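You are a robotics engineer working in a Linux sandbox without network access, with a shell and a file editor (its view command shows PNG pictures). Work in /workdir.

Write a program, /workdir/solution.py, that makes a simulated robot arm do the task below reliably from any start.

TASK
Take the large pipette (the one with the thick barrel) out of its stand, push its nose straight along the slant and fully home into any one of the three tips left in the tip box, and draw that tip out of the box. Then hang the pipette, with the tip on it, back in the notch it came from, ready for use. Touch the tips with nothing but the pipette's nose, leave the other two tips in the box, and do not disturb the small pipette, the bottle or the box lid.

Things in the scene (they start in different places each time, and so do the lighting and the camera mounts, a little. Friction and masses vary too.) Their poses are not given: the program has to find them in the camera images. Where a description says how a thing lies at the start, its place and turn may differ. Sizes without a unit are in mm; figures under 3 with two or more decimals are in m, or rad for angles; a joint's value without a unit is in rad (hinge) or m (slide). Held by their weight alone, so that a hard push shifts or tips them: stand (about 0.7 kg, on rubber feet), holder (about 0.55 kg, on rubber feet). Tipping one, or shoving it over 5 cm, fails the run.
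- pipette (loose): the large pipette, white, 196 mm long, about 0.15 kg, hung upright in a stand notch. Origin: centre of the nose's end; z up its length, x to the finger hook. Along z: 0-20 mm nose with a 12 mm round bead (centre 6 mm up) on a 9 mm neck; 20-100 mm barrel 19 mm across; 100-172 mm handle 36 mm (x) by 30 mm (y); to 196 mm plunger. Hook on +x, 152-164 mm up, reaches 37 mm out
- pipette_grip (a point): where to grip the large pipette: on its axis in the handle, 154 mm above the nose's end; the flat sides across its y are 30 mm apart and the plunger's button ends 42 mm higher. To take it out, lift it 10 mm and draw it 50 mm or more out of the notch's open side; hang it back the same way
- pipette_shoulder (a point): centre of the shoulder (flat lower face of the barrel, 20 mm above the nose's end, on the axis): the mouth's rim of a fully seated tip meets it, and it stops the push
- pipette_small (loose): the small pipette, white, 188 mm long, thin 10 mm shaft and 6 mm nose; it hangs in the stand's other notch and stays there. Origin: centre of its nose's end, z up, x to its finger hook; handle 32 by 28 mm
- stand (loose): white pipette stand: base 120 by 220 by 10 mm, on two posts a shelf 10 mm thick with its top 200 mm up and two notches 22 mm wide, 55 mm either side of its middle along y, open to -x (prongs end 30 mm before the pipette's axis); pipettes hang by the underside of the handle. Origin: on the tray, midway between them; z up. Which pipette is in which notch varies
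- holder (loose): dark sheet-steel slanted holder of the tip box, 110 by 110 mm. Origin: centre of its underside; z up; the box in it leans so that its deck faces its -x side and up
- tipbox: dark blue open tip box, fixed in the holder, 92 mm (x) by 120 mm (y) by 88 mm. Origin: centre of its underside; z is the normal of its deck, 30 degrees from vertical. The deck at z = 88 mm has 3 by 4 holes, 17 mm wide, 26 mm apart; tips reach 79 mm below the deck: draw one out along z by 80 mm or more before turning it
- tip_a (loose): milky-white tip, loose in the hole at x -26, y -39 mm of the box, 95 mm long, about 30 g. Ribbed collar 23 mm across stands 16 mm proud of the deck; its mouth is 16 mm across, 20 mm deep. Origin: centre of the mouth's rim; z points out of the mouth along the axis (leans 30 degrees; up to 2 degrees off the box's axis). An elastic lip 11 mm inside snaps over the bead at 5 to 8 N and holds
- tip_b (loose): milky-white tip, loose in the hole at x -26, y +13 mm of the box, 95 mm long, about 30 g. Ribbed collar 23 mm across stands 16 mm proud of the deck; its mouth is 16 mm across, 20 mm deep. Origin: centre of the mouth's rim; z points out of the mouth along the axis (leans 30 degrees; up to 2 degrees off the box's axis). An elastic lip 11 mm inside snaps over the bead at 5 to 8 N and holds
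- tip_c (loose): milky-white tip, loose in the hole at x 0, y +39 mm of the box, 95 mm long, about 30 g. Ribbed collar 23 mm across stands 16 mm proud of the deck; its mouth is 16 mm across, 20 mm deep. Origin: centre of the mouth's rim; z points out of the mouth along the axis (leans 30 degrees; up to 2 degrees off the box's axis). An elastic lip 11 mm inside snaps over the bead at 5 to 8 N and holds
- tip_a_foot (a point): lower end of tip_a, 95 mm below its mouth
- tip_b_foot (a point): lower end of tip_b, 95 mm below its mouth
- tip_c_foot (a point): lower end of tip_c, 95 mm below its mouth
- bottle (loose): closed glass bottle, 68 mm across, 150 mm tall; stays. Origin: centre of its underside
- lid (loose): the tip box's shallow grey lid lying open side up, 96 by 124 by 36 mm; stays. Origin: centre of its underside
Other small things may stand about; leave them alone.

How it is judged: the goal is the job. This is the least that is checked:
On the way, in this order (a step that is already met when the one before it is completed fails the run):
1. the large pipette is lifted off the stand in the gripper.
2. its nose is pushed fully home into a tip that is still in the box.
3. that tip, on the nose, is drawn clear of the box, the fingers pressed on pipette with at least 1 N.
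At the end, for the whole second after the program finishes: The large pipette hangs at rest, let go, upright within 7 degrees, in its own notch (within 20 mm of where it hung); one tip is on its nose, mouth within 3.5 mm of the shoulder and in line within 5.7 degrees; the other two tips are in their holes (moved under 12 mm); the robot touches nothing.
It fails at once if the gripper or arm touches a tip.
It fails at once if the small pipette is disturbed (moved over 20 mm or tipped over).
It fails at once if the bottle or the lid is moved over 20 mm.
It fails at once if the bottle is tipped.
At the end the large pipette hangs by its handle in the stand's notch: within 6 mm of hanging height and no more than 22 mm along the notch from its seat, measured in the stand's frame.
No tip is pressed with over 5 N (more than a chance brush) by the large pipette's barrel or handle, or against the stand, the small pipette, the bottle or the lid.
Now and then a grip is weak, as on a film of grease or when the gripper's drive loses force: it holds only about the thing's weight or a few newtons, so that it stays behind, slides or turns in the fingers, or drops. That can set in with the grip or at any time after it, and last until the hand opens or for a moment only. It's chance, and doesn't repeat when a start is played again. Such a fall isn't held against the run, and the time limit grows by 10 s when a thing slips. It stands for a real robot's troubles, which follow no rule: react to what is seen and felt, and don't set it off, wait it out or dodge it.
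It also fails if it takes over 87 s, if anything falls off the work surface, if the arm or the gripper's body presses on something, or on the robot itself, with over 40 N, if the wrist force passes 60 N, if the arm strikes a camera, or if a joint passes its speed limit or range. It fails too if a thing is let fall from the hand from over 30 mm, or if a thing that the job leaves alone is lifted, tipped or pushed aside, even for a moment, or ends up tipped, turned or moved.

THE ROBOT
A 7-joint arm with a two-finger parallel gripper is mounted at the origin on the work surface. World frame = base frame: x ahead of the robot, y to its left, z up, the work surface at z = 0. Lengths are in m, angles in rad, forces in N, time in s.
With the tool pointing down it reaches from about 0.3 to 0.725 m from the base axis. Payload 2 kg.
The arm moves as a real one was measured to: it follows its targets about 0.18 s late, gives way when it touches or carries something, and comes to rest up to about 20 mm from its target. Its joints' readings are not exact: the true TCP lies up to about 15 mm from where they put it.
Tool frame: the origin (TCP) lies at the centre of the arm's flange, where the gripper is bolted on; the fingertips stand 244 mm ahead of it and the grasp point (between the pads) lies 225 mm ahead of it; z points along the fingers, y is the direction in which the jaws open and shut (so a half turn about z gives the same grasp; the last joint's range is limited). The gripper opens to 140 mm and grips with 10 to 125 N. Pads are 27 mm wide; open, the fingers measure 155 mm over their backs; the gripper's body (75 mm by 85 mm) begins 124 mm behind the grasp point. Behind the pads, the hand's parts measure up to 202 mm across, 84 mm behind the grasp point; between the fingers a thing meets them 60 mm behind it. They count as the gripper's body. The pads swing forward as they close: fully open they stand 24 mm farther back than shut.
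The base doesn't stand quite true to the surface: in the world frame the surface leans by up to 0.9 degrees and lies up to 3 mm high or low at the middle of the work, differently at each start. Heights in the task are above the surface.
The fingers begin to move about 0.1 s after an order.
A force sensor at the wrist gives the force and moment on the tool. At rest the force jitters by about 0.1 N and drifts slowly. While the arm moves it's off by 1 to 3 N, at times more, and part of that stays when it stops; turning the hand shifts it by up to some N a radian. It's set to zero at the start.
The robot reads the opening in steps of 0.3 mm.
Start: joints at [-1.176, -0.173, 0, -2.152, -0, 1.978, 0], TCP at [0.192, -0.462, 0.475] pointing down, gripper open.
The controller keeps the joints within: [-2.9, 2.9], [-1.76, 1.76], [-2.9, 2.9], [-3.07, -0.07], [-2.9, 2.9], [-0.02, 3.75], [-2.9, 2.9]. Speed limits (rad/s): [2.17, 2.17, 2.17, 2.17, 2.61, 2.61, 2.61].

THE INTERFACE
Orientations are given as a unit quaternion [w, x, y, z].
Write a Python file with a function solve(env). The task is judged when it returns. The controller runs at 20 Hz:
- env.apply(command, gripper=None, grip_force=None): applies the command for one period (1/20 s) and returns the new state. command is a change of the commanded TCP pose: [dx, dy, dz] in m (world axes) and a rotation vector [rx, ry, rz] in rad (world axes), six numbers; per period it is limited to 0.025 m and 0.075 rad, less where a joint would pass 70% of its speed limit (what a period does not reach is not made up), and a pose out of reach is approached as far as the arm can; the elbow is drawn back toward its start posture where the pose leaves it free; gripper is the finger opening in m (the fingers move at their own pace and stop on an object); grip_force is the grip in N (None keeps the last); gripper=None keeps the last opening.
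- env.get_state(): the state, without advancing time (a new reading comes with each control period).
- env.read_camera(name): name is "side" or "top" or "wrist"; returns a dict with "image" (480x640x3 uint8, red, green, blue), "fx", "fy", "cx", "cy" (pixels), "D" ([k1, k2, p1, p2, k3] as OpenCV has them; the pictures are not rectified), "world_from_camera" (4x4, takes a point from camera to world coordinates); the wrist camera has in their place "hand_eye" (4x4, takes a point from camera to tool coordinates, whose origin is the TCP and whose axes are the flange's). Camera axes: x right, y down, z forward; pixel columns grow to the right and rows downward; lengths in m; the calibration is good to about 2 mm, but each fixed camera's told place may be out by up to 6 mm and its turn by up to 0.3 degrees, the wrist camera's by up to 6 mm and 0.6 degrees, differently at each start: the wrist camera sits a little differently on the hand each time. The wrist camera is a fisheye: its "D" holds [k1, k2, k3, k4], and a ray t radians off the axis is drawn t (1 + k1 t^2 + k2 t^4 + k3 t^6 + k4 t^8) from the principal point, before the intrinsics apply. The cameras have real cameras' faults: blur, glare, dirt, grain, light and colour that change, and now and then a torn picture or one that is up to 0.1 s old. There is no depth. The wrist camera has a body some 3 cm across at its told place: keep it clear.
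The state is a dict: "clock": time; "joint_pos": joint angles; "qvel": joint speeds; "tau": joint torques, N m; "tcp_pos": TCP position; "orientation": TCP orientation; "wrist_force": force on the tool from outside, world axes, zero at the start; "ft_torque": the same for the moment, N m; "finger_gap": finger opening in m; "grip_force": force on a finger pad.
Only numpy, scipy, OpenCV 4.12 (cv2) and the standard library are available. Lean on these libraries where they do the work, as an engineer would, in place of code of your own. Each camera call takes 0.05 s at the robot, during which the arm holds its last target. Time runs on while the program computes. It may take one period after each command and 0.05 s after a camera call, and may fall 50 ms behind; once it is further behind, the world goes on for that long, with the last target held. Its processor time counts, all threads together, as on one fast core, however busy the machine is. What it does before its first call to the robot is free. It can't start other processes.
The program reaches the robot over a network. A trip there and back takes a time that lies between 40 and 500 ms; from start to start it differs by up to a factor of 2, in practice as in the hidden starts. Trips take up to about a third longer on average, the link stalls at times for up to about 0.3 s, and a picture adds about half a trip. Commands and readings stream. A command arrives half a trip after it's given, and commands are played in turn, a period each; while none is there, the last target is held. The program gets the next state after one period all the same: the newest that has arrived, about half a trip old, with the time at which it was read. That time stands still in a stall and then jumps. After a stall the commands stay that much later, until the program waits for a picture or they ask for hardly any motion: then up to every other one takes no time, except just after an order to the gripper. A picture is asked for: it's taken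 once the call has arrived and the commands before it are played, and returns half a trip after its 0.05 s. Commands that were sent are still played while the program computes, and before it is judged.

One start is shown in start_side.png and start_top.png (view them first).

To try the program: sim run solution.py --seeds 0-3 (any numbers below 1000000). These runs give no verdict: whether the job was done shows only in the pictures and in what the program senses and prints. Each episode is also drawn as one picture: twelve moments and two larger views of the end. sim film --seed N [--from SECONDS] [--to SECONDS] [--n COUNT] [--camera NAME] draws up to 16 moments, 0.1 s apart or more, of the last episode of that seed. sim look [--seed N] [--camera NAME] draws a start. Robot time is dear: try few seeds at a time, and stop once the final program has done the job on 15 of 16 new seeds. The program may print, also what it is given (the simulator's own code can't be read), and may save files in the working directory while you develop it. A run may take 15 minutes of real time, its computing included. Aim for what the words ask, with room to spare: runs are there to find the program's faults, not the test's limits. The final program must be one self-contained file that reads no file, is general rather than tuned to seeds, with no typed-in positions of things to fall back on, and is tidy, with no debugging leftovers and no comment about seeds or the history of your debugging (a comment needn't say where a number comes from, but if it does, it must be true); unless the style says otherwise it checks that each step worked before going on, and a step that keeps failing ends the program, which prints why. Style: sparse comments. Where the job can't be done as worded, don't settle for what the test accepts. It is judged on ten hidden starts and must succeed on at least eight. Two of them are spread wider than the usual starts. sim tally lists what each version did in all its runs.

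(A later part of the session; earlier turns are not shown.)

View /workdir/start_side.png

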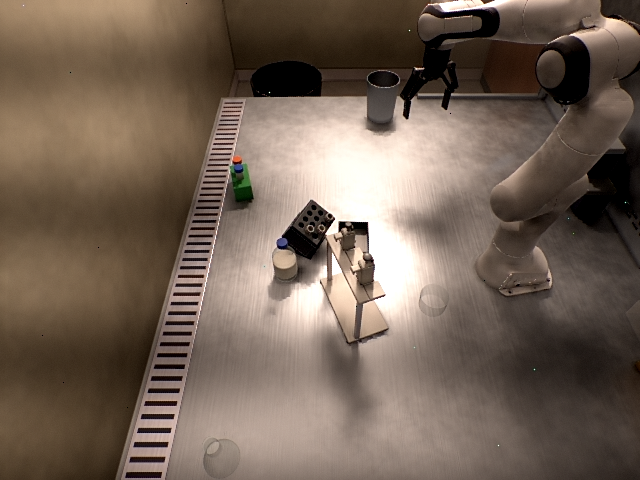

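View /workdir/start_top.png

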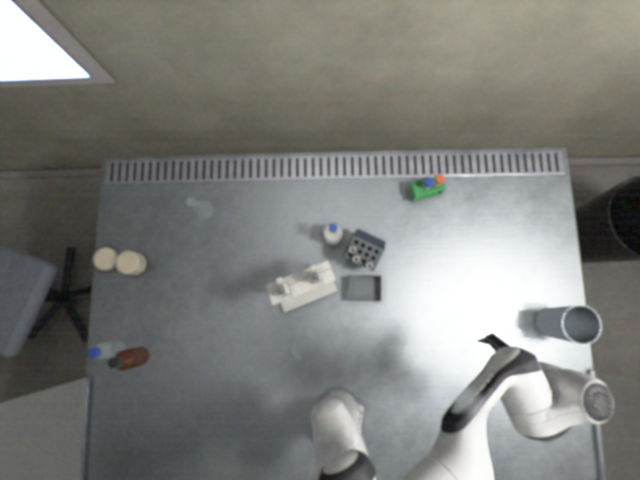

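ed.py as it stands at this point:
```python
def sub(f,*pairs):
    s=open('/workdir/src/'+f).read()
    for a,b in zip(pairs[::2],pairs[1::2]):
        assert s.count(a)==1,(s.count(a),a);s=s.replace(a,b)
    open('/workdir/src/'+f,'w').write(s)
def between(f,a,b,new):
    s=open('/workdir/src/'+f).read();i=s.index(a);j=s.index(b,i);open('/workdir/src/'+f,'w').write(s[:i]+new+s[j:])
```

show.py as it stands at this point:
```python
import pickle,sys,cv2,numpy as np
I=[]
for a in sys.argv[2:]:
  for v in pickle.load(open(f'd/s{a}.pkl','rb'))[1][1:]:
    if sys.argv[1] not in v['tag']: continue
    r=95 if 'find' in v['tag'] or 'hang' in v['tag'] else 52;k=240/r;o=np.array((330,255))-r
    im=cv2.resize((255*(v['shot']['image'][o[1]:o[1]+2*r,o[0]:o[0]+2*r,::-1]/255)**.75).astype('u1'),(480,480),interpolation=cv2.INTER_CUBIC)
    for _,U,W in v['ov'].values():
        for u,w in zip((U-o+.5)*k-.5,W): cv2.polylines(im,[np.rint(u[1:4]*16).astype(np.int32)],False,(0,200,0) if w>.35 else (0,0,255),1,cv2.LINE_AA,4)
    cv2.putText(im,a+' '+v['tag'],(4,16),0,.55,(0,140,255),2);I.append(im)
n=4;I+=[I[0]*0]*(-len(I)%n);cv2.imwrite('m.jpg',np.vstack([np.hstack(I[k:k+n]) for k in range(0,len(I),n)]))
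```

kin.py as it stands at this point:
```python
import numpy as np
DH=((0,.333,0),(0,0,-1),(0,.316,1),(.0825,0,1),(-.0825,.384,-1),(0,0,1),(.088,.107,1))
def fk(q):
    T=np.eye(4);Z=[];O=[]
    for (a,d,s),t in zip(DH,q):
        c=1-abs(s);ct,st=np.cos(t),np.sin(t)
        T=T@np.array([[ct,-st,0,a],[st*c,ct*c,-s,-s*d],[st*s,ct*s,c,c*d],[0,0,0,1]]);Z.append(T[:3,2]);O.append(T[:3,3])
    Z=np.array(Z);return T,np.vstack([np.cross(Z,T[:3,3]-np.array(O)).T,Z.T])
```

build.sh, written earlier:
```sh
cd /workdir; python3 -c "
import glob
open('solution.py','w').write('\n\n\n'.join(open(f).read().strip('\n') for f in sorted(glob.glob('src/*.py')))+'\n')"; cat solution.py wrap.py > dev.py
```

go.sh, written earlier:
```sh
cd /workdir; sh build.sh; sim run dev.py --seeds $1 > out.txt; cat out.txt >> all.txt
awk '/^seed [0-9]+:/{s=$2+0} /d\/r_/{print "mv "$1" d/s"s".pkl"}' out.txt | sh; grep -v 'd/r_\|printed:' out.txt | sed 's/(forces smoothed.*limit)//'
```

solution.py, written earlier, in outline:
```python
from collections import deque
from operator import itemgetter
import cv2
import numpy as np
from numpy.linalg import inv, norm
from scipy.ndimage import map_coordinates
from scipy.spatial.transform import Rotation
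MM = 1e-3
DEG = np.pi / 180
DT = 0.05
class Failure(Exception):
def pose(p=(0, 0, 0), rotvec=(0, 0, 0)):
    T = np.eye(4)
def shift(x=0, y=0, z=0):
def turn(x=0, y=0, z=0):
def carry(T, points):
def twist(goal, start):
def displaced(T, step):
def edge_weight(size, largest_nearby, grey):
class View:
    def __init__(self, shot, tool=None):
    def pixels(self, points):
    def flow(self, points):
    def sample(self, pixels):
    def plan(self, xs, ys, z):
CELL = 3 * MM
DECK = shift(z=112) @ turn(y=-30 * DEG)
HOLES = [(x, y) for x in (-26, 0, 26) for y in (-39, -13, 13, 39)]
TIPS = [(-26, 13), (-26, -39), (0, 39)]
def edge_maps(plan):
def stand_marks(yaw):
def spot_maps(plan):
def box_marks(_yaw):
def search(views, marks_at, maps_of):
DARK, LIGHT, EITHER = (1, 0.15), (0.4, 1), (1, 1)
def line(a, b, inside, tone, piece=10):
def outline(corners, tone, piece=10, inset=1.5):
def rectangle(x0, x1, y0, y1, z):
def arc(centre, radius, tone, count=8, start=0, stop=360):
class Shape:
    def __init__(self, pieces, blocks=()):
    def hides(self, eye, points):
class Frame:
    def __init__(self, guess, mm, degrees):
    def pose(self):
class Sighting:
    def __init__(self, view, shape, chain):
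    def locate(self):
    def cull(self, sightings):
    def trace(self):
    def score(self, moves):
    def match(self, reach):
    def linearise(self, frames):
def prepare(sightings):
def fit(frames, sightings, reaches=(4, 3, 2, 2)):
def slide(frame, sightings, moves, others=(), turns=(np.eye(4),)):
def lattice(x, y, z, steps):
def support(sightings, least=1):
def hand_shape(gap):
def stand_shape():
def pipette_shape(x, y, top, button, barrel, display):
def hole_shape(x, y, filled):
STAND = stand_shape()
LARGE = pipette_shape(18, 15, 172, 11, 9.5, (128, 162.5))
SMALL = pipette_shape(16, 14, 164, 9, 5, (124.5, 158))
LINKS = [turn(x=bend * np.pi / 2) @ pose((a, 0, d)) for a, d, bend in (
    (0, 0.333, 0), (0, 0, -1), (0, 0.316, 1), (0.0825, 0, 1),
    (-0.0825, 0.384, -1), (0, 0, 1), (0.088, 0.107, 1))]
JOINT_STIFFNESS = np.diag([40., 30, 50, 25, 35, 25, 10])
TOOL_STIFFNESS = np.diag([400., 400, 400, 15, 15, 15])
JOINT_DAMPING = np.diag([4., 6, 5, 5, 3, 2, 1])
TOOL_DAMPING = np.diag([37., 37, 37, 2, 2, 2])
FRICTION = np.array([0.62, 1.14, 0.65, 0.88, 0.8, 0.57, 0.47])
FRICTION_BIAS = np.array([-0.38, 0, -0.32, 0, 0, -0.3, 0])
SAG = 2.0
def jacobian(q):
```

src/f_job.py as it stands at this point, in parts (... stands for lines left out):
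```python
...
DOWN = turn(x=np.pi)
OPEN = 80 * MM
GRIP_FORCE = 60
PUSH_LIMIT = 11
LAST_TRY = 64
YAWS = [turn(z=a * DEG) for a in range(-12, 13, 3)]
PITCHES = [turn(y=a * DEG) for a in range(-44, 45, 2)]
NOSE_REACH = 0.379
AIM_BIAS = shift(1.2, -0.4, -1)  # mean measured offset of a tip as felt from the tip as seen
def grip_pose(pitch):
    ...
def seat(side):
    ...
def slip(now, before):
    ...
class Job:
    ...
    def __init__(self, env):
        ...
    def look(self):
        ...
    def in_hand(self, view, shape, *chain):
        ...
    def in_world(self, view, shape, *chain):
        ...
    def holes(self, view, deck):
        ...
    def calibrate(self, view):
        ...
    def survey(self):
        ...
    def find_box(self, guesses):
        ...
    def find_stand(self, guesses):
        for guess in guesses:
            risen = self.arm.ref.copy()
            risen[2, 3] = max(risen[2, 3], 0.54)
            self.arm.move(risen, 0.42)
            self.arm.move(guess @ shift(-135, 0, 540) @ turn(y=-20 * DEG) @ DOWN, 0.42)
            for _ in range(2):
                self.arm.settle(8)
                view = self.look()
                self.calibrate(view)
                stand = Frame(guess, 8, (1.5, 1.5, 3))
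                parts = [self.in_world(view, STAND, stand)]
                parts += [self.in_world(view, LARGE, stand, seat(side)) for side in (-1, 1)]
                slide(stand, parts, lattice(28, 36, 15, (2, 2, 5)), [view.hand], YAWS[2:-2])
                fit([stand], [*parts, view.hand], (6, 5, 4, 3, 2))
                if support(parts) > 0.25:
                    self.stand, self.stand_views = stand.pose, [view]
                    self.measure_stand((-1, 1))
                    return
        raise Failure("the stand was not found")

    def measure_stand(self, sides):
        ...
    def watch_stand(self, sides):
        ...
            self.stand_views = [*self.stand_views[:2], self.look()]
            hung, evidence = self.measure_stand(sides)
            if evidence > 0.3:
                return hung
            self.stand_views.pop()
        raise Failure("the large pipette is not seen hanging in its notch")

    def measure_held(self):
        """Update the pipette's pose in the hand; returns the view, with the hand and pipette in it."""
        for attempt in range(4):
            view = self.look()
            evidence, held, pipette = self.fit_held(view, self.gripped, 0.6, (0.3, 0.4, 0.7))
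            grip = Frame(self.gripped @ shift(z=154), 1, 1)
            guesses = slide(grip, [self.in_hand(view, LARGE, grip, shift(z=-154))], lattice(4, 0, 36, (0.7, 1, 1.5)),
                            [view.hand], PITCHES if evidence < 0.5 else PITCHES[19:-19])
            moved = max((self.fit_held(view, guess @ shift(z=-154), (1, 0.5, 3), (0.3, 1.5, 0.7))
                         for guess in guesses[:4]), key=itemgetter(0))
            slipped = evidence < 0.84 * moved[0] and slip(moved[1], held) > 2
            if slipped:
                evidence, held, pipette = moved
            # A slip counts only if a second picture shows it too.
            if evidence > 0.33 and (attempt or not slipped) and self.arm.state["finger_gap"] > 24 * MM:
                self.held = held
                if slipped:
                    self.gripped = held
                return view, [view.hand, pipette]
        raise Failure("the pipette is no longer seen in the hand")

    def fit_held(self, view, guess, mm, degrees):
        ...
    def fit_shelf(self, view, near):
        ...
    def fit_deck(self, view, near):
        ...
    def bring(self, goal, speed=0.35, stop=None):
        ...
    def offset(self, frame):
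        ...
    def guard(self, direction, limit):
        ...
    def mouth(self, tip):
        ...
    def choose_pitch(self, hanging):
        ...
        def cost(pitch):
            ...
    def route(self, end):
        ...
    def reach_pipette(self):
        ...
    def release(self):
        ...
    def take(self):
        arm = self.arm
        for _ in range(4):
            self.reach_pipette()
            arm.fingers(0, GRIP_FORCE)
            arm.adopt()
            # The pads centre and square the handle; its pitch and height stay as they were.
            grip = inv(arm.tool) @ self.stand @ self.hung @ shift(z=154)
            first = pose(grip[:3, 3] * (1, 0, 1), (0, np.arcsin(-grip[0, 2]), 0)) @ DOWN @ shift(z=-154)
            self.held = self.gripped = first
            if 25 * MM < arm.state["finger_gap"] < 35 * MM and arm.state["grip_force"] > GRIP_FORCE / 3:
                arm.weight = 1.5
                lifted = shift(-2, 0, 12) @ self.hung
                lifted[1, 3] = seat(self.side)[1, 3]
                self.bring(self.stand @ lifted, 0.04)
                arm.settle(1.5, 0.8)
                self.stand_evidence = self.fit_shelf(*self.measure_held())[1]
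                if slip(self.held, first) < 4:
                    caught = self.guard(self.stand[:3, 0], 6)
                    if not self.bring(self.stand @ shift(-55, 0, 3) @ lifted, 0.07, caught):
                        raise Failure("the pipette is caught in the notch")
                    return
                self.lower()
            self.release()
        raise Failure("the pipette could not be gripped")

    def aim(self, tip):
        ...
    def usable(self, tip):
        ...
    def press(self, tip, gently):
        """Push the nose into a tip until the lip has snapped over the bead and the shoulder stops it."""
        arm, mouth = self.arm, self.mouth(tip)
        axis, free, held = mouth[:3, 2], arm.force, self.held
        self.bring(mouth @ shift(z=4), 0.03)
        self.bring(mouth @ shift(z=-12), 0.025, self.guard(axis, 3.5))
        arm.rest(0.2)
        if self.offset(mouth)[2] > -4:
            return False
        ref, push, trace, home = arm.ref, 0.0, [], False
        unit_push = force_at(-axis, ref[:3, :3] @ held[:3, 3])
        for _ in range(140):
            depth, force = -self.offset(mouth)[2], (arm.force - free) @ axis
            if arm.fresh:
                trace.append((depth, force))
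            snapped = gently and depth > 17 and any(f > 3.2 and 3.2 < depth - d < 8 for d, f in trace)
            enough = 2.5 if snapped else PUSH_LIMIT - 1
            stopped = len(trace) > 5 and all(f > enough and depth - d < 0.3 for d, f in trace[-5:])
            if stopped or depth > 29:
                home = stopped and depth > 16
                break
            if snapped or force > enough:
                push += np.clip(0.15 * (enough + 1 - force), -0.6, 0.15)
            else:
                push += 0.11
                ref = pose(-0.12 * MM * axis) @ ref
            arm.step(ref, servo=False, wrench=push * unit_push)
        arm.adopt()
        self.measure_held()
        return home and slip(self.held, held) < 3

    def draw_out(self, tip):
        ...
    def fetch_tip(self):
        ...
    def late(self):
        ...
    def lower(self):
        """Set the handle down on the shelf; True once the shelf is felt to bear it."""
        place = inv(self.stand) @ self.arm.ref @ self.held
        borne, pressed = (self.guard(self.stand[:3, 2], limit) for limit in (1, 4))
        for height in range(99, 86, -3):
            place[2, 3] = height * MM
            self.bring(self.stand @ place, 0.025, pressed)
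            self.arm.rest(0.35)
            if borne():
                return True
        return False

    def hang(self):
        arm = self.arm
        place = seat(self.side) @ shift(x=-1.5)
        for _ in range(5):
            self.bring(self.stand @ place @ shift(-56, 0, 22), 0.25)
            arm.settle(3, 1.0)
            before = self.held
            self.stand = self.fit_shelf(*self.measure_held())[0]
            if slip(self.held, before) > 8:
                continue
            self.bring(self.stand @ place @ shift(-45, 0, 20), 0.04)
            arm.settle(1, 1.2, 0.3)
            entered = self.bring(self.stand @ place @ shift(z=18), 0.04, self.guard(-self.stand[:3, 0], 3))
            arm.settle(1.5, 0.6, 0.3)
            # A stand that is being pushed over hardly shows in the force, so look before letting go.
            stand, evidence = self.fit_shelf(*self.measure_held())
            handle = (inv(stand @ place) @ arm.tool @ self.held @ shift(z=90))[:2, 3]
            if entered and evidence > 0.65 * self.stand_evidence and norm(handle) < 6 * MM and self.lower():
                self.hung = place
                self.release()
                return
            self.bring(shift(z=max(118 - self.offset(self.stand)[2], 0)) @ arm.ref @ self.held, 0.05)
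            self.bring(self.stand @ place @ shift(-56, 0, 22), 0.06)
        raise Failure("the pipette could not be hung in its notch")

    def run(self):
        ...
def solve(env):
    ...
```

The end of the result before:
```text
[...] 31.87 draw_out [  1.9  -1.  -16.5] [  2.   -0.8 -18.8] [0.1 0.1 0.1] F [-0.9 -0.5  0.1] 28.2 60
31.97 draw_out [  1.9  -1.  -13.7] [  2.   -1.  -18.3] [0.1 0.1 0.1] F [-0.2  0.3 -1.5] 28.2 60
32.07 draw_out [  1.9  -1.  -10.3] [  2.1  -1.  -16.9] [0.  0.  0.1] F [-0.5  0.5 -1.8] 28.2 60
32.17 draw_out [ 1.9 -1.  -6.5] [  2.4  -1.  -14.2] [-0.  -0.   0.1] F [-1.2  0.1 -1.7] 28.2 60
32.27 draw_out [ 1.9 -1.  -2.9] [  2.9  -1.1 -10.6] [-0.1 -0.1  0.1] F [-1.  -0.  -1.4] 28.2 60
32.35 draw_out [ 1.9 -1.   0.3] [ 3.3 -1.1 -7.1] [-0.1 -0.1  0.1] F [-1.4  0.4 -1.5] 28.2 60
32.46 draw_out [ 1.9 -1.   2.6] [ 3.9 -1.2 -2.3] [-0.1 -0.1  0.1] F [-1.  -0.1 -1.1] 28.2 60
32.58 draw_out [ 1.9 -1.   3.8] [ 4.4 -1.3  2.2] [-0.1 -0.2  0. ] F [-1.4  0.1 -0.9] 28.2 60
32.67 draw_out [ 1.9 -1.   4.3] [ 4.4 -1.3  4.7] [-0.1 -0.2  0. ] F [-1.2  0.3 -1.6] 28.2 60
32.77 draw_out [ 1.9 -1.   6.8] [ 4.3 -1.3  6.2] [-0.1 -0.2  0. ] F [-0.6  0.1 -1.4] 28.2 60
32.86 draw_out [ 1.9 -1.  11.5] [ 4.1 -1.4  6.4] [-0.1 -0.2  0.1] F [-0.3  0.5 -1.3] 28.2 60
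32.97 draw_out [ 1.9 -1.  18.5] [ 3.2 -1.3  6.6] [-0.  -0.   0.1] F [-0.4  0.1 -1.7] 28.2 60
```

```bash
cd /workdir; python3 - <<'E'
from ed import *
sub('f_job.py','depth > 17 and','depth > 15 and','depth > 16\n','depth > 14\n')
E
cat > brief.py <<'E'
import re
for b in re.split(r'\n(?=seed \d+:)',open('/workdir/out.txt').read()):
    L=[l.strip() for l in b.split('\n')];print(L[0][:24],L[1].split('):')[-1]);last=None;ev=[];sh=[];o=[]
    for l in L[3:]:
        if 'measure_held' in l and 'nose' in l:
            n=[float(x) for x in re.search(r'nose \[(.*?)\]',l)[1].split()];ev.append(re.search(r'\] \[(\d+),',l)[1])
            if last and max(abs(a-c) for a,c in zip(n,last))>2.5 or int(l.split()[-1])<50: o.append('!! '+l)
            last=n
        elif 'fit_shelf' in l: sh.append(re.search(r'\[(.*?)\]',l)[1].split()[1]+'/'+l.split()[-1])
        elif 'find_' in l or 'watch' in l: ev.append(re.findall(r'\[[\d, ]+\]',l)[0].replace(' ',''))
        elif re.search('take None|fetch_tip True|hang d|drawn|d/r_|run$',l) or not l: pass
        else: o.append(re.sub(r'\[(\d+, )+','[',l))
    print('   ',' '.join(ev),'| shelf',*sh);print('   ',' | '.join(o))
E
sh go.sh 20-27 >/dev/null; python3 brief.py
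```

```text
seed 20: ran (54.28 s, 1  {'wrist_N': 4.02, 'joint_speed': 0.43}
    [88] [43,44,62,59] [41,63,69] [64,72] [64,70] 66 64 69 67 69 65 68 63 67 [67,68] | shelf 0.1/0.84 -0./0.92 -0.5/0.83
    26.6 aim ddeck [ 1.4  2.2  0.   0.   0.2 -0.1] [85] side 1 | 34.0 press True [  1.5   1.8 -21.1] q [-0.4 -0.7 -0.3 -2.9  0.1  2.7 -0.5] | 38.2 draw_out  [9] side 1 True | 50.7 lower [ 4.3 54.8 99.3] | Done: the pipette hangs in its notch with a tip on it.
seed 21: ran (51.99 s, 1  {'wrist_N': 4.02, 'joint_speed': 0.46}
    [77] [47,42,61,62] [35,61,63] [62,67] [61,64] 63 61 59 60 61 63 59 57 59 [58,58] | shelf 0.2/0.72 0.2/0.69 0.2/0.73
    27.4 aim ddeck [ 0.7  1.5  0.3 -0.   0.1 -0. ] [79] side 1 | 32.5 press True [  1.2   0.  -21. ] q [-0.4 -0.6  0.1 -2.8 -0.4  2.7  0.8] | 36.1 draw_out  [17] side 1 True | 48.5 lower [ 4.  54.8 99.5] | Done: the pipette hangs in its notch with a tip on it.
seed 22: ran (49.66 s, 1  {'wrist_N': 4.0, 'joint_speed': 0.44}
    [75] [45,43,61,57] [42,62,66] [63,65] 67 59 67 70 68 65 63 62 60 [58,59] | shelf -0.1/0.77 0.1/0.77 -0.5/0.79
    25.1 aim ddeck [ 0.5  3.   0.4 -0.   0.  -0.1] [76] side 1 | 30.5 press True [  1.   -0.2 -20.3] q [-0.4 -0.3  0.2 -2.6 -0.5  2.8  0.8] | 34.1 draw_out  [3] side 1 True | 46.0 lower [  5.1  55.1 100. ] | Done: the pipette hangs in its notch with a tip on it.
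seed 23: ran (52.51 s, 1  {'wrist_N': 4.51, 'joint_speed': 0.4}
    [83] [32,49,43,43] [51,40,53] [51,48] 57 68 71 72 70 64 51 54 55 [52,46] | shelf -0.2/0.46 1.2/0.59 -1./0.46
    27.2 aim ddeck [ 1.2  2.9  0.1  0.1 -0.  -0.2] [88] side -1 | 32.6 press True [  1.5   0.9 -21.2] q [-0.3 -0.3  0.1 -2.6 -0.4  2.8  0.6] | 36.4 draw_out  [9] side -1 True | 48.9 lower [  4.2 -57.   98.7] | Done: the pipette hangs in its notch with a tip on it.
seed 24: ran (43.58 s, 1  {'wrist_N': 6.37, 'joint_speed': 0.45}
    [88] [39,50,49,50] [54,38,67] [57,70] 71 59 59 59 61 61 62 62 74 [70,72] | shelf -0.4/0.23 -0.3/0.25 -0.5/0.22
    21.6 aim ddeck [ 1.5  1.8  0.1 -0.   0.2 -0.2] [83] side -1 | 26.8 press True [  1.3  -0.5 -19.3] q [ 0.1 -0.6  0.2 -2.7 -0.6  2.3  1.5] | 30.4 draw_out  [11] side -1 True | 40.1 lower [  4.2 -54.1 100.2] | Done: the pipette hangs in its notch with a tip on it.
seed 25: ran (48.61 s, 1  {'wrist_N': 3.41, 'joint_speed': 0.34}
    [86] [50,62,45,59] [59,40,63] [61,67] 71 59 66 67 66 64 67 58 60 [55,56] | shelf -0.3/0.86 1./0.81 -1.4/0.87
    24.4 aim ddeck [ 0.5  3.   0.1 -0.   0.1 -0.2] [85] side -1 | 29.2 press True [  1.7   0.6 -19. ] q [-0.3 -0.4 -0.1 -2.7  0.   2.9 -0.1] | 32.7 draw_out  [5] side -1 True | 45.1 lower [  2.7 -54.1  99.8] | Done: the pipette hangs in its notch with a tip on it.
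seed 26: ran (50.53 s, 1  {'wrist_N': 3.81, 'joint_speed': 0.42}
    [82] [59,43,57,60] [44,61,73] [63,71] 76 66 67 64 73 70 74 68 75 [68,71] | shelf -0.1/0.77 0.3/0.83 -0.7/0.78
    25.4 aim ddeck [ 0.6  2.3 -0.1  0.1 -0.  -0.3] [88] side 1 | 31.0 press True [  2.5   1.1 -20.8] q [-0.4 -0.4 -0.  -2.7 -0.   2.9  0. ] | 34.6 draw_out  [5] side 1 True | 46.9 lower [ 4.6 55.1 99. ] | Done: the pipette hangs in its notch with a tip on it.
seed 27: ran (45.19 s, 1  {'wrist_N': 4.21, 'joint_speed': 0.48}
    [87] [45,58,40,55] [56,40,56] [56,57] 59 62 70 67 67 65 55 55 55 [55,52] | shelf -0.4/0.73 0.8/0.79 -1.1/0.70
    22.5 aim ddeck [-0.1  3.6 -0.   0.   0.  -0.1] [90] side -1 | 27.6 press True [  2.2   0.6 -19.8] q [-0.2 -0.5 -0.1 -2.8  0.   2.9 -0.1] | 31.2 draw_out  [4] side -1 True | 41.7 lower [  4.6 -54.8  99.5] | Done: the pipette hangs in its notch with a tip on it.
```

```bash
cd /workdir; python3 show.py 'stand' 23 24; python3 - <<'E'
from ed import *
sub('f_job.py','''            self.stand = self.fit_shelf(*self.measure_held())[0]
''','''            stand = self.fit_shelf(*self.measure_held())[0]
            # The notch's mouth lies midway between this view's place and the one before.
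            self.stand = displaced(self.stand, twist(stand, self.stand) / 2)
''','evidence > 0.65 * self.stand_evidence and norm(handle) < 6 * MM and self.lower():','unmoved and norm(handle) < 6 * MM and self.lower():',
'            handle = (inv','            unmoved = evidence > 0.75 * self.stand_evidence - 0.06\n            handle = (inv',
'''                if support(parts) > 0.25:
                    self.stand, self.stand_views = stand.pose, [view]
                    self.measure_stand((-1, 1))
                    return''','''                self.stand, self.stand_views = stand.pose, [view]
                if self.measure_stand((-1, 1))[1] + support(parts) > 0.55:
                    return''')
E
cat > inj.py <<'E'
_s2=solve
class Loose:
    def __init__(s,env): s.e=env;s.n=0;s.on=False;s.done=False
    def fix(s,st): return {**st,'grip_force':60.} if s.on else st
    def get_state(s): return s.fix(s.e.get_state())
    def read_camera(s,n): return s.e.read_camera(n)
    def apply(s,c,gripper=None,grip_force=None):
        if s.on and gripper: s.on=False;print('0 INJ opened')
        if TAG[-1]==WHEN and (WHEN!='take' or gripper==0) or s.on: s.n+=1
        if s.n==AT and not s.done: s.on=s.done=True;gripper=GAP;print('0 INJ start')
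        if s.on and s.n==AT+LEN: s.on=False;gripper=0
        st=s.e.apply(c,gripper=gripper,grip_force=grip_force)
        if s.on and s.n-AT in(6,9,20): print('0 INJ',round(st['finger_gap']*1e3,1),round(st['grip_force'],1))
        return s.fix(st)
def solve(env): _s2(Loose(env))
E
cat > goi.sh <<'E'
cd /workdir; sh build.sh; (cat dev.py; echo "WHEN,AT,GAP,LEN=$2"; cat inj.py) > devi.py; sim run devi.py --seeds $1 > out.txt; cat out.txt >> all.txt
awk '/^seed [0-9]+:/{s=$2+0} /d\/r_/{print "mv "$1" d/si"s".pkl"}' out.txt | sh; python3 brief.py
E
sh goi.sh 2 "'take',1,.0304,9999"; sh goi.sh 3 "'press',40,.0298,9999"
```

View /workdir/m.jpg

```text
seed 2: ran (59.7 s, 1.8  {'wrist_N': 3.62, 'joint_speed': 0.4}
    [91] [58,43,59,56] [62,39,76] [62,69] [63,73] [63,73] 46 [65,72] 69 70 70 69 68 70 70 65 68 [66,71] | shelf -0.3/0.61 -0.1/0.64 0.3/0.75 -0.7/0.58
    0 INJ start | 0 INJ 38.8 0.0 | 0 INJ 30.4 0.0 | 0 INJ 30.4 0.1 | 21.2 lower [  6.  -55.9  87.5] | 0 INJ opened | !! 25.7 measure_held grip [ 1.1 -0.  -1.4 -0.  -4.9 -0.3] nose [-12.1   0.1 377.1] [69, 69, 65, 68, 56] gap 28.5 N 60 | 34.9 aim ddeck [ 0.8  4.1 -0.4  0.1  0.2 -0.1] [89] side -1 | 41.4 press True [  2.4   1.  -19.3] q [-0.1 -0.5 -0.3 -2.8  0.3  2.9 -0.6] | 44.7 draw_out  [5] side -1 True | 56.0 lower [  4.9 -55.   99.8] | Done: the pipette hangs in its notch with a tip on it.
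seed 3: ran (44.84 s, 1.  {'wrist_N': 5.11, 'joint_speed': 0.35}
    [89] [60,42,54,49] [59,38,67] [60,69] 65 66 68 71 60 61 58 51 58 [61,64] | shelf -0.3/0.71 0.2/0.63 -0.3/0.72
    22.5 aim ddeck [ 1.1  1.6  0.1  0.   0.1 -0. ] [89] side -1 | 0 INJ start | 0 INJ 29.9 5.3 | 0 INJ 29.9 5.3 | 0 INJ 29.9 5.4 | 27.3 press True [ -0.8   0.2 -18.9] q [-0.3 -0.5  0.3 -2.7 -0.5  2.7  1. ] | 30.9 draw_out  [9] side -1 True | 41.4 lower [  4.6 -55.2  99.9] | 0 INJ opened | Done: the pipette hangs in its notch with a tip on it.
```

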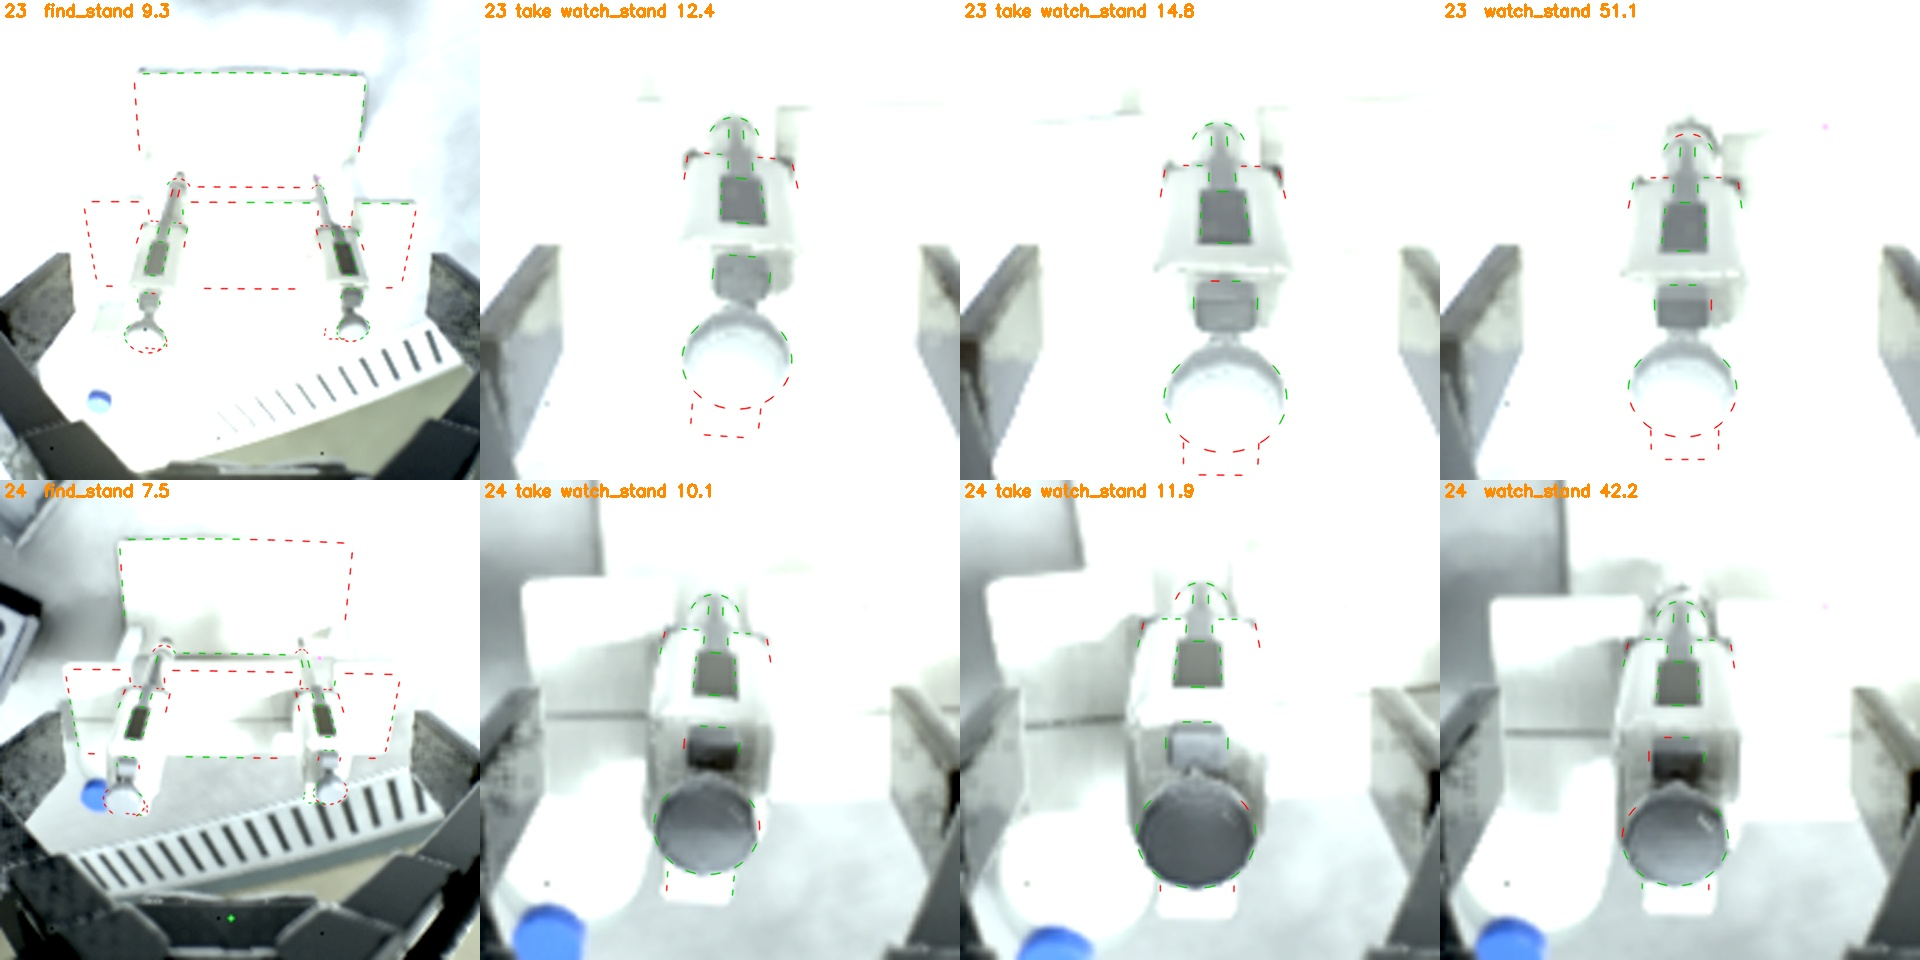

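```bash
cd /workdir; python3 - <<'E'
from ed import *
sub('f_job.py','''                self.lower()
            self.release()''','''                if self.offset(self.stand)[2] > 103:
                    self.lower()
            self.release()''','''            if borne():
                return True
        return False
''','''            if borne():
                return True
        # With a weak grip the fingers just slide down the handle.
        self.measure_held()
        return self.offset(self.stand)[2] > 94
''','True once the shelf is felt to bear it','True once the shelf bears it')
E
sh goi.sh 4 "'press',40,.03,9999"; sh goi.sh 5 "'fetch_tip',20,.03,9999"
```

```text
seed 4: ran (41.45 s, 1.  {'wrist_N': 3.59, 'joint_speed': 0.4}
    [85] [60,47,63,61] [63,43,73] [63,72] 74 58 66 75 19 19 | shelf -0.5/0.72
    24.9 aim ddeck [ 0.9  1.3 -0.1  0.1  0.  -0.2] [87] side -1 | 0 INJ start | 0 INJ 30.1 0.2 | 0 INJ 30.1 0.0 | 0 INJ 30.1 0.0 | !! 31.8 measure_held grip [ -0.   -0.  -21.6  -0.2   5.6   0.1] nose [ 15.1   0.6 356.6] [19, 24, 31, 32, 37] gap 30.1 N 60 | 31.8 press False [20.1  3.1 -5.2] q [-0.2 -0.7 -0.2 -2.8  0.1  2.7 -0.4] | !! 35.9 measure_held grip [ -7.   -0.1 -39.1  -0.2  12.8   0.2] nose [ 27.    0.4 336.1] [19, 50, 35, 28, 29] gap 30.1 N 60 | 35.9 draw_out  [79] side -1 False | Stopped: the pipette is no longer seen in the hand.
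seed 5: ran (22.87 s, 1.  {'wrist_N': 3.78, 'joint_speed': 0.4}
    [93] [48,58,56,52] [43,63,73] [64,75] 73 | shelf -0.1/0.85
    0 INJ start | 0 INJ 30.1 0.6 | 0 INJ 30.1 0.0 | 0 INJ 30.1 0.0 | Stopped: the pipette is no longer seen in the hand.
```

```bash
cd /workdir; python3 - <<'E'
from ed import *
between('f_job.py','            guesses = slide(','            moved = max','''            moves = lattice(4, 0, 36, (0.7, 1, 1.5))
            short_of_palm = grip.guess[2, 3] / MM - moves[:, 2] > 203
            guesses = slide(grip, [self.in_hand(view, LARGE, grip, shift(z=-154))], moves[short_of_palm],
                            [view.hand], PITCHES if evidence < 0.5 else PITCHES[19:-19])
''')
sub('f_job.py','''            # A slip counts only if a second picture shows it too.
            if evidence > 0.33 and (attempt or not slipped) and self.arm''','''            # A slip has to show clearly, and in a second picture too.
            credible = attempt and evidence > 0.4 if slipped else evidence > 0.33
            if credible and self.arm''')
E
sh goi.sh 4 "'press',72,.03,2"; sh goi.sh 5 "'aim',5,.03,1"
```

```text
seed 4: ran (50.6 s, 1.5  {'wrist_N': 4.13, 'joint_speed': 0.36}
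    [85] [61,47,65,62] [64,44,73] [64,74] 74 64 67 70 78 71 74 73 76 [72,76] | shelf -0.4/0.74 0.9/0.81 -0.9/0.75
    25.1 aim ddeck [ 0.8  1.3 -0.2  0.   0.  -0.1] [87] side -1 | 0 INJ start | 30.8 press True [  2.1   1.1 -21. ] q [-0.2 -0.7 -0.2 -2.9  0.1  2.7 -0.4] | 34.8 draw_out  [7] side -1 True | 46.9 lower [  4.4 -55.2  99.2] | Done: the pipette hangs in its notch with a tip on it.
seed 5: ran (49.53 s, 1.  {'wrist_N': 3.77, 'joint_speed': 0.46}
    [94] [48,58,56,53] [42,62,73] [64,75] 74 68 74 75 71 69 68 68 68 [68,70] | shelf -0.1/0.87 0.5/0.87 -0.2/0.83
    0 INJ start | 24.8 aim ddeck [ 0.4  1.7 -0.1 -0.   0.2 -0.1] [84] side 1 | 29.7 press True [  1.3   0.5 -19.2] q [-0.4 -0.5  0.2 -2.8 -0.4  2.8  0.7] | 33.2 draw_out  [11] side 1 True | 46.1 lower [ 4.7 55.5 99.8] | Done: the pipette hangs in its notch with a tip on it.
```

```bash
cd /workdir; python3 - <<'E'
import pickle
for s in (4,5):
    L=pickle.load(open(f'd/si{s}.pkl','rb'))[0];print([(round(l[3]['clock'],2),round(l[3]['finger_gap']*1e3,1)) for l in L if 19<l[3]['clock']<40 and l[3]['finger_gap']>.0286])
E
sh goi.sh 4 "'press',72,.03,5"; sh goi.sh 5 "'aim',5,.03,4"
```

```text
[(29.02, 29.9), (29.09, 29.3)]
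[(21.09, 29.9)]
seed 4: ran (50.59 s, 1.  {'wrist_N': 4.65, 'joint_speed': 0.36}
    [85] [61,46,63,60] [64,43,72] [64,72] 73 59 69 73 75 71 72 73 76 [71,75] | shelf -0.3/0.70 1./0.81 -0.9/0.75
    25.1 aim ddeck [ 0.9  1.3 -0.1  0.1  0.  -0.1] [88] side -1 | 0 INJ start | 30.8 press True [  2.2   1.4 -21.2] q [-0.2 -0.7 -0.2 -2.9  0.1  2.7 -0.4] | 34.8 draw_out  [7] side -1 True | 46.9 lower [  4.5 -55.1  98.9] | Done: the pipette hangs in its notch with a tip on it.
seed 5: ran (25.48 s, 1.  {'wrist_N': 3.78, 'joint_speed': 0.4}
    [93] [48,58,56,52] [42,62,72] [64,74] 73 68 | shelf -0./0.85
    0 INJ start | Stopped: the pipette is no longer seen in the hand.
```

```bash
cd /workdir; sh goi.sh 4 "'press',60,.03,22"; sh goi.sh 5 "'aim',5,.03,2"
```

```text
seed 4: ran (52.25 s, 1.  {'wrist_N': 3.98, 'joint_speed': 0.36}
    [85] [56,45,57,60] [61,41,71] [62,71] 73 58 73 73 67 67 68 67 69 [71,74] | shelf -0.3/0.72 0.7/0.80 -0.9/0.75
    24.8 aim ddeck [ 0.9  1.1 -0.1  0.1  0.  -0.2] [87] side -1 | 0 INJ start | 0 INJ 30.1 0.6 | 0 INJ 30.1 0.7 | 0 INJ 30.1 0.9 | 32.3 press True [  1.4   1.9 -23.2] q [-0.2 -0.7 -0.1 -2.9  0.1  2.7 -0.4] | 36.5 draw_out  [7] side -1 True | 48.5 lower [  3.3 -54.7  96.7] | Done: the pipette hangs in its notch with a tip on it.
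seed 5: ran (50.98 s, 1.  {'wrist_N': 3.84, 'joint_speed': 0.45}
    [94] [48,59,57,52] [41,63,74] [65,76] 73 69 21 79 76 76 66 65 67 [66,68] | shelf -0.1/0.86 0.8/0.77 -0./0.84
    0 INJ start | !! 23.5 measure_held grip [-7.3 -0.1  6.8 -0.  -8.5 -0.1] nose [-30.    0.  384.1] [21, 75, 77, 57, 56] gap 27.9 N 61 | 25.6 aim ddeck [-0.   2.6 -0.2  0.   0.2  0. ] [87] side 1 | 31.7 press True [  1.7  -0.  -19.4] q [-0.4 -0.6  0.2 -2.8 -0.4  2.9  0.8] | 35.4 draw_out  [8] side 1 True | 47.5 lower [ 4.6 55.6 99.7] | Done: the pipette hangs in its notch with a tip on it.
```

```bash
cd /workdir; export OPENBLAS_NUM_THREADS=1; python3 - <<'E'
from ed import *
sub('f_job.py','            moves = lattice(4, 0, 36, (0.7, 1, 1.5))\n','            lost = evidence < 0.5\n            moves = lattice(12 if lost else 4, 0, 36, (0.7, 1, 1.5))\n','PITCHES if evidence < 0.5 else','PITCHES if lost else')
E
sed -i "s/if s.on else st/if s.on and LEN!=9998 else st/" inj.py; sh goi.sh 6 "'aim',30,.0298,9998" | cut -c1-1500
cat > t9.py <<'E'
from solution import *
from kin import fk
np.set_printoptions(precision=2,suppress=True,linewidth=200)
lo=np.array([-2.9,-1.76,-2.9,-3.07,-2.9,-.02,-2.9]);hi=np.array([2.9,1.76,2.9,-.47,2.9,3.75,2.9]);rng=np.random.default_rng(1);n=0
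for k in range(70):
    S=pose((rng.uniform(.39,.69),rng.uniform(.1,.45),0),(0,0,rng.uniform(-60,45)*DEG));B=pose((rng.uniform(.47,.7),rng.uniform(-.3,-.05),0),(0,0,rng.uniform(-60,15)*DEG))
    if norm(S[:3,3])>.77 or norm((S-B)[:3,3])<.3: continue
    j=Job.__new__(Job);j.stand=S;j.deck=B@DECK;j.side=rng.choice([-1,1]);H=S@seat(j.side);p=j.choose_pitch(H);g=grip_pose(p);j.held=inv(g);m=j.mouth(TIPS[0]);c=m@shift(z=125);n+=1
    bv=B@DECK@turn(y=8*DEG)@shift(40,0,305)@DOWN;r=bv.copy();r[2,3]=.54
    W=[bv,r,S@shift(-135,0,540)@turn(y=-20*DEG)@DOWN]+[T@g for T in(H@shift(-50,0,35),H@shift(z=20),H,H@shift(-57,0,15),*j.route(c),c,m@shift(z=-20),c,*j.route(c)[::-1],H@shift(-57,0,22))]
    q=np.array([-1.176,-.173,0,-2.152,0,1.978,0]);T0=fk(q)[0];worst=(9,);cl=(9,)
    for i,T in enumerate(W):
        C=j.held if i>6 else np.eye(4)
        for u in np.linspace(0,1,21)[1:]:
            G=displaced(T0@C,twist(T@C,T0@C)*u)@inv(C);nn=np.linalg.svd(fk(q)[1])[2][-1];q=q-nn*nn[2]*q[2]*.06
            for _ in range(2): X,J=fk(q);q=q+np.linalg.pinv(J,1e-2)@twist(G,X)
            mg=np.minimum(q-lo,hi-q)
            if mg.min()<worst[0]: worst=(mg.min(),i,q.copy())
            if i>6:
                P=carry(inv(S)@G@j.held,np.outer(np.linspace(-.075,.2,20),(0,0,1)))
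                d=min(norm(P-np.clip(P,a,b),axis=1).min() for a,b in(((-.025,-.11,.19),(.043,.11,.2)),((-.011,-j.side*.055-.014,.1),(.04,-j.side*.055+.014,.29))))
                if d<cl[0]: cl=(d,i)
        T0=T
    if worst[0]<.1 or cl[0]<.025: print(S[:2,3],round(np.arctan2(S[1,0],S[0,0])/DEG),B[:2,3],round(np.arctan2(B[1,0],B[0,0])/DEG),'pitch',round(p/DEG),worst,cl,len(W))
print(n)
E
python3 t9.py
```

```text
seed 6: ran (80.34 s, 1.  {'wrist_N': 5.23, 'joint_speed': 0.41}
    [81] [45,56,56,55] [42,61,72] [63,72] 67 67 65 66 69 69 71 [62,70] 74 67 67 66 64 68 70 71 73 [71,75] | shelf -0.4/0.78 0.2/0.71 -0.2/0.77 -0.1/0.81 -0.1/0.69 -0.1/0.74
    0 INJ start | 0 INJ 29.9 6.3 | 0 INJ 29.9 6.3 | !! 25.0 measure_held grip [-2.   0.1  1.2  0.1 -5.2  0.2] nose [-16.   -0.1 379.6] [65, 65, 67, 53, 52] gap 29.9 N 6 | 25.0 aim  [52] side 1 | 0 INJ 29.9 6.3 | !! 27.8 measure_held grip [-2.   0.1  1.2  0.1 -5.2  0.2] nose [-16.1  -0.1 379.6] [66, 66, 65, 58, 57] gap 29.9 N 6 | 27.8 draw_out  [75] side 1 False | !! 31.2 measure_held grip [-2.   0.   1.1  0.1 -5.2  0.5] nose [-16.1  -0.3 379.4] [69, 70, 67, 62, 56] gap 29.9 N 6 | 31.2 fetch_tip False | !! 33.4 measure_held grip [-2.  -0.1  1.2  0.1 -5.2 -0. ] nose [-15.9  -0.3 379.6] [69, 68, 62, 52, 67] gap 29.9 N 6 | !! 37.7 measure_held grip [-2.   0.1  1.1 -0.1 -5.2  0.6] nose [-16.1   0.2 379.5] [71, 71, 68, 58, 48] gap 29.9 N 6 | 40.3 lower [ 4.1 54.9 99.4] | 0 INJ opened | !! 44.4 measure_held grip [ 0.3  0.1  1.2 -0.1 -5.1  0.4] nose [-13.4   0.3 379.6] [74, 74, 67, 74, 53] gap 28.2 N 60 | 54.7 aim ddeck [ 2.3  0.6  0.1 -0.   0.2 -0.1] [77] side 1 | 60.2 press True [  1.5   1.4 -20.8] q [-0.3 -0.5  0.2 -2.7 -0.6  2.5  1.2] | 64.0 draw_out  [7] side 1 True | 76.8 lower [ 4.2 55.  99.7] | Done: the pipette hangs in its notch with a tip on it.
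[0.45 0.38] -40 [ 0.49 -0.09] 5 pitch -6 (np.float64(-0.797820816063697), 10, array([-3.14, -2.56,  0.24, -2.91,  3.  ,  0.06, -0.45])) (np.float64(0.027000000000000066), 14) 15
[0.43 0.44] -60 [ 0.55 -0.29] -12 pitch 5 (np.float64(-0.8921972503667434), 14, array([-2.24, -1.49, -0.19, -0.55,  0.13, -0.91, -1.14])) (np.float64(0.026999999999999996), 14) 15
[0.44 0.31] -56 [ 0.49 -0.25] 14 pitch 5 (np.float64(-0.16670274431896348), 14, array([-1.91, -1.93,  0.43, -1.63,  2.06,  0.55,  1.06])) (np.float64(0.027000000000000017), 14) 15
[0.61 0.4 ] -55 [ 0.63 -0.19] -29 pitch 14 (np.float64(-0.02759036757628408), 7, array([ 0.82,  0.77,  0.01, -0.44, -0.29,  1.5 ,  1.77])) (np.float64(0.02699999999999996), 14) 15
59
```

```bash
cd /workdir; export OPENBLAS_NUM_THREADS=1; sed -i 's/^        T0=T$/        T0=T;Q.append(np.r_[q,T[:3,3],stretch(T)])/; s/worst=(9,);/worst=(9,);Q=[];/; s/,worst,cl,len(W))/,worst[:2],"\\n",np.array(Q))/' t9.py; python3 t9.py; python3 - <<'E'
import pickle,glob,numpy as np
from solution import jacobian
np.set_printoptions(precision=2,suppress=True,linewidth=200)
A=[];Y=[];Q=[]
for f in glob.glob('/workdir/d/s[0-9]*.pkl'):
    L=pickle.load(open(f,'rb'))[0];q=np.array([l[3]['joint_pos'] for l in L]);Q.append(q)
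    for i in range(5,len(q)-5,4):
        n=np.linalg.svd(jacobian(q[i]))[2][-1];n*=np.sign(n[2]);A.append(np.r_[n*q[i],n[0]]);Y.append(n@(q[i+4]-q[i-4])/8)
A=np.array(A);c=np.linalg.lstsq(A,Y,rcond=None)[0];print(c*100,np.std(A@c-Y)/np.std(Y));Q=np.vstack(Q);print(Q.min(0),Q.max(0))
E
```

```text
[0.45 0.38] -40 [ 0.49 -0.09] 5 pitch -6 (np.float64(-0.797820816063697), 10) 
 [[-0.45 -0.41  0.24 -2.64  0.39  2.58 -0.58  0.41 -0.09  0.41  0.33]
 [-0.4  -0.54  0.15 -2.41  0.25  2.23 -0.46  0.41 -0.09  0.54  0.41]
 [-0.84 -0.43  1.6  -1.72  0.09  1.77  1.45  0.34  0.47  0.54  0.58]
 [-1.4  -0.77  1.64 -1.46  0.86  1.49  1.    0.47  0.44  0.51  0.62]
 [-1.56 -1.21  1.29 -1.42  1.32  1.18  0.79  0.5   0.4   0.5   0.62]
 [-1.68 -1.54  1.   -1.46  1.7   0.92  0.76  0.5   0.4   0.48  0.62]
 [-1.74 -1.72  0.74 -1.49  1.99  0.7   0.89  0.46  0.44  0.49  0.61]
 [-1.88 -1.51  0.5  -1.28  2.2   0.54  1.07  0.42  0.44  0.63  0.65]
 [-2.27 -1.74 -0.07 -1.82  1.98 -0.19  0.42  0.29  0.29  0.63  0.52]
 [-3.36 -1.96  0.13 -2.71  3.07 -0.36 -0.43  0.23 -0.09  0.56  0.32]
 [-3.14 -2.56  0.24 -2.91  3.    0.06 -0.45  0.3  -0.09  0.43  0.25]
 [-3.37 -1.96  0.11 -2.71  3.02 -0.36 -0.48  0.23 -0.09  0.56  0.32]
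 [-2.27 -1.74 -0.07 -1.81  1.94 -0.19  0.39  0.29  0.29  0.63  0.52]
 [-1.93 -1.54  0.44 -1.29  2.3   0.5   1.11  0.42  0.44  0.63  0.65]
 [-1.99 -1.87  0.43 -1.52  2.45  0.5   1.08  0.46  0.44  0.5   0.62]]
[0.43 0.44] -60 [ 0.55 -0.29] -12 pitch 5 (np.float64(-0.8921972503667434), 14) 
 [[-0.72 -0.02  0.22 -2.25  0.22  2.59 -0.46  0.48 -0.27  0.41  0.45]
 [-0.64 -0.14  0.11 -2.04  0.17  2.27 -0.4   0.48 -0.27  0.54  0.51]
 [-1.41 -0.71  1.99 -1.14  0.3   1.42  1.76  0.36  0.56  0.54  0.68]
 [-1.03 -1.03  1.33 -1.66  0.91  1.43  1.37  0.35  0.47  0.51  0.58]
 [-1.15 -1.33  1.15 -1.74  1.15  1.25  1.15  0.38  0.43  0.5   0.56]
 [-1.28 -1.61  0.99 -1.76  1.4   1.03  1.08  0.38  0.43  0.48  0.55]
 [-1.43 -1.77  0.75 -1.65  1.66  0.78  1.2   0.35  0.48  0.49  0.57]
 [-1.64 -1.51  0.49 -1.27  1.87  0.58  1.38  0.32  0.5   0.63  0.65]
 [-1.66 -1.68  0.23 -1.54  1.81  0.29  1.19  0.24  0.45  0.63  0.59]
 [-2.42 -1.71  0.65 -2.55  1.55  0.98 -1.36  0.27 -0.21  0.54  0.32]
 [-2.3  -2.    1.03 -2.67  2.01  1.06 -1.19  0.34 -0.23  0.41  0.3 ]
 [-2.63 -1.85  0.58 -2.55  1.67  0.75 -1.36  0.27 -0.21  0.54  0.32]
 [-2.05 -1.14 -0.34 -0.26  0.4  -0.79 -0.9   0.24  0.45  0.63  0.59]
 [-2.22 -1.34 -0.26 -0.58  0.25 -0.78 -1.06  0.32  0.5   0.63  0.65]
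 [-2.24 -1.49 -0.19 -0.55  0.13 -0.91 -1.14  0.35  0.48  0.5   0.58]]
[0.44 0.31] -56 [ 0.49 -0.25] 14 pitch 5 (np.float64(-0.16670274431896348), 14) 
 [[-0.67 -0.17  0.1  -2.38  0.46  2.43 -1.14  0.42 -0.27  0.41  0.41]
 [-0.66 -0.28  0.05 -2.16  0.35  2.11 -1.    0.42 -0.27  0.54  0.48]
 [-0.91 -0.75  1.39 -1.73  0.39  1.63  1.41  0.37  0.43  0.54  0.58]
 [-1.24 -0.9   1.43 -1.63  0.82  1.53  1.16  0.45  0.4   0.51  0.59]
 [-1.39 -1.23  1.24 -1.66  1.11  1.34  0.94  0.48  0.36  0.5   0.58]
 [-1.51 -1.55  1.04 -1.68  1.4   1.11  0.86  0.48  0.36  0.48  0.57]
 [-1.62 -1.74  0.79 -1.62  1.67  0.84  0.96  0.45  0.4   0.49  0.58]
 [-1.83 -1.52  0.5  -1.27  1.86  0.61  1.11  0.42  0.42  0.63  0.65]
 [-1.88 -1.77  0.11 -1.78  1.24  0.18  0.32  0.25  0.31  0.63  0.51]
 [-2.08 -0.88  0.63 -2.39  1.05  1.41 -1.88  0.2  -0.31  0.54  0.38]
 [-1.85 -0.74  0.84 -2.59  1.21  1.85 -1.88  0.27 -0.29  0.41  0.32]
 [-1.7  -0.72  0.42 -2.42  0.89  1.64 -1.75  0.2  -0.31  0.54  0.38]
 [-1.62 -1.73  0.31 -1.82  1.17  0.4   0.47  0.25  0.31  0.63  0.51]
 [-1.85 -1.53  0.48 -1.28  1.9   0.59  1.12  0.42  0.42  0.63  0.65]
 [-1.91 -1.93  0.43 -1.63  2.06  0.55  1.06  0.45  0.4   0.5   0.58]]
[0.61 0.4 ] -55 [ 0.63 -0.19] -29 pitch 14 (np.float64(-0.02759036757628408), 7) 
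 [[-0.65  0.07  0.38 -2.15 -0.21  2.58  0.38  0.56 -0.15  0.41  0.48]
 [-0.48 -0.04  0.21 -1.94 -0.1   2.27  0.29  0.56 -0.15  0.54  0.53]
 [ 0.69  0.86  0.42 -0.53 -0.67  1.27  1.77  0.53  0.51  0.54  0.73]
 [ 0.67  0.91  0.24 -0.53 -0.43  1.39  1.71  0.6   0.52  0.51  0.76]
 [ 0.65  0.91  0.12 -0.54 -0.34  1.44  1.63  0.62  0.48  0.49  0.75]
 [ 0.67  0.93  0.06 -0.55 -0.29  1.47  1.63  0.62  0.48  0.47  0.74]
 [ 0.75  0.91  0.03 -0.55 -0.27  1.44  1.69  0.59  0.52  0.49  0.75]
 [ 0.82  0.77  0.01 -0.44 -0.29  1.5   1.77  0.47  0.47  0.61  0.65]
 [ 0.88  0.59  0.01 -0.54 -0.27  1.07  1.73  0.39  0.42  0.63  0.64]
 [ 0.12  0.5  -0.07 -0.52 -0.35  1.64  0.49  0.35 -0.02  0.52  0.3 ]
 [-0.09  0.97 -0.03 -0.55 -0.31  2.18  0.5   0.41 -0.06  0.39  0.29]
 [ 0.05  0.53 -0.02 -0.52 -0.36  1.68  0.47  0.35 -0.02  0.52  0.3 ]
 [ 0.85  0.59  0.1  -0.56 -0.32  1.08  1.74  0.39  0.42  0.63  0.64]
 [ 0.81  0.76  0.04 -0.47 -0.31  1.51  1.77  0.47  0.47  0.61  0.65]
 [ 0.75  0.89  0.02 -0.58 -0.26  1.44  1.69  0.59  0.52  0.49  0.75]]
59
[-0.06 -2.23 -3.14  1.42  2.83  2.34 -0.39  0.06] 0.41152490534920216
[-1.18 -1.27 -0.54 -2.91 -0.73  1.46 -0.82] [ 0.9   0.39  0.75 -1.27  0.38  2.92  1.54]
```

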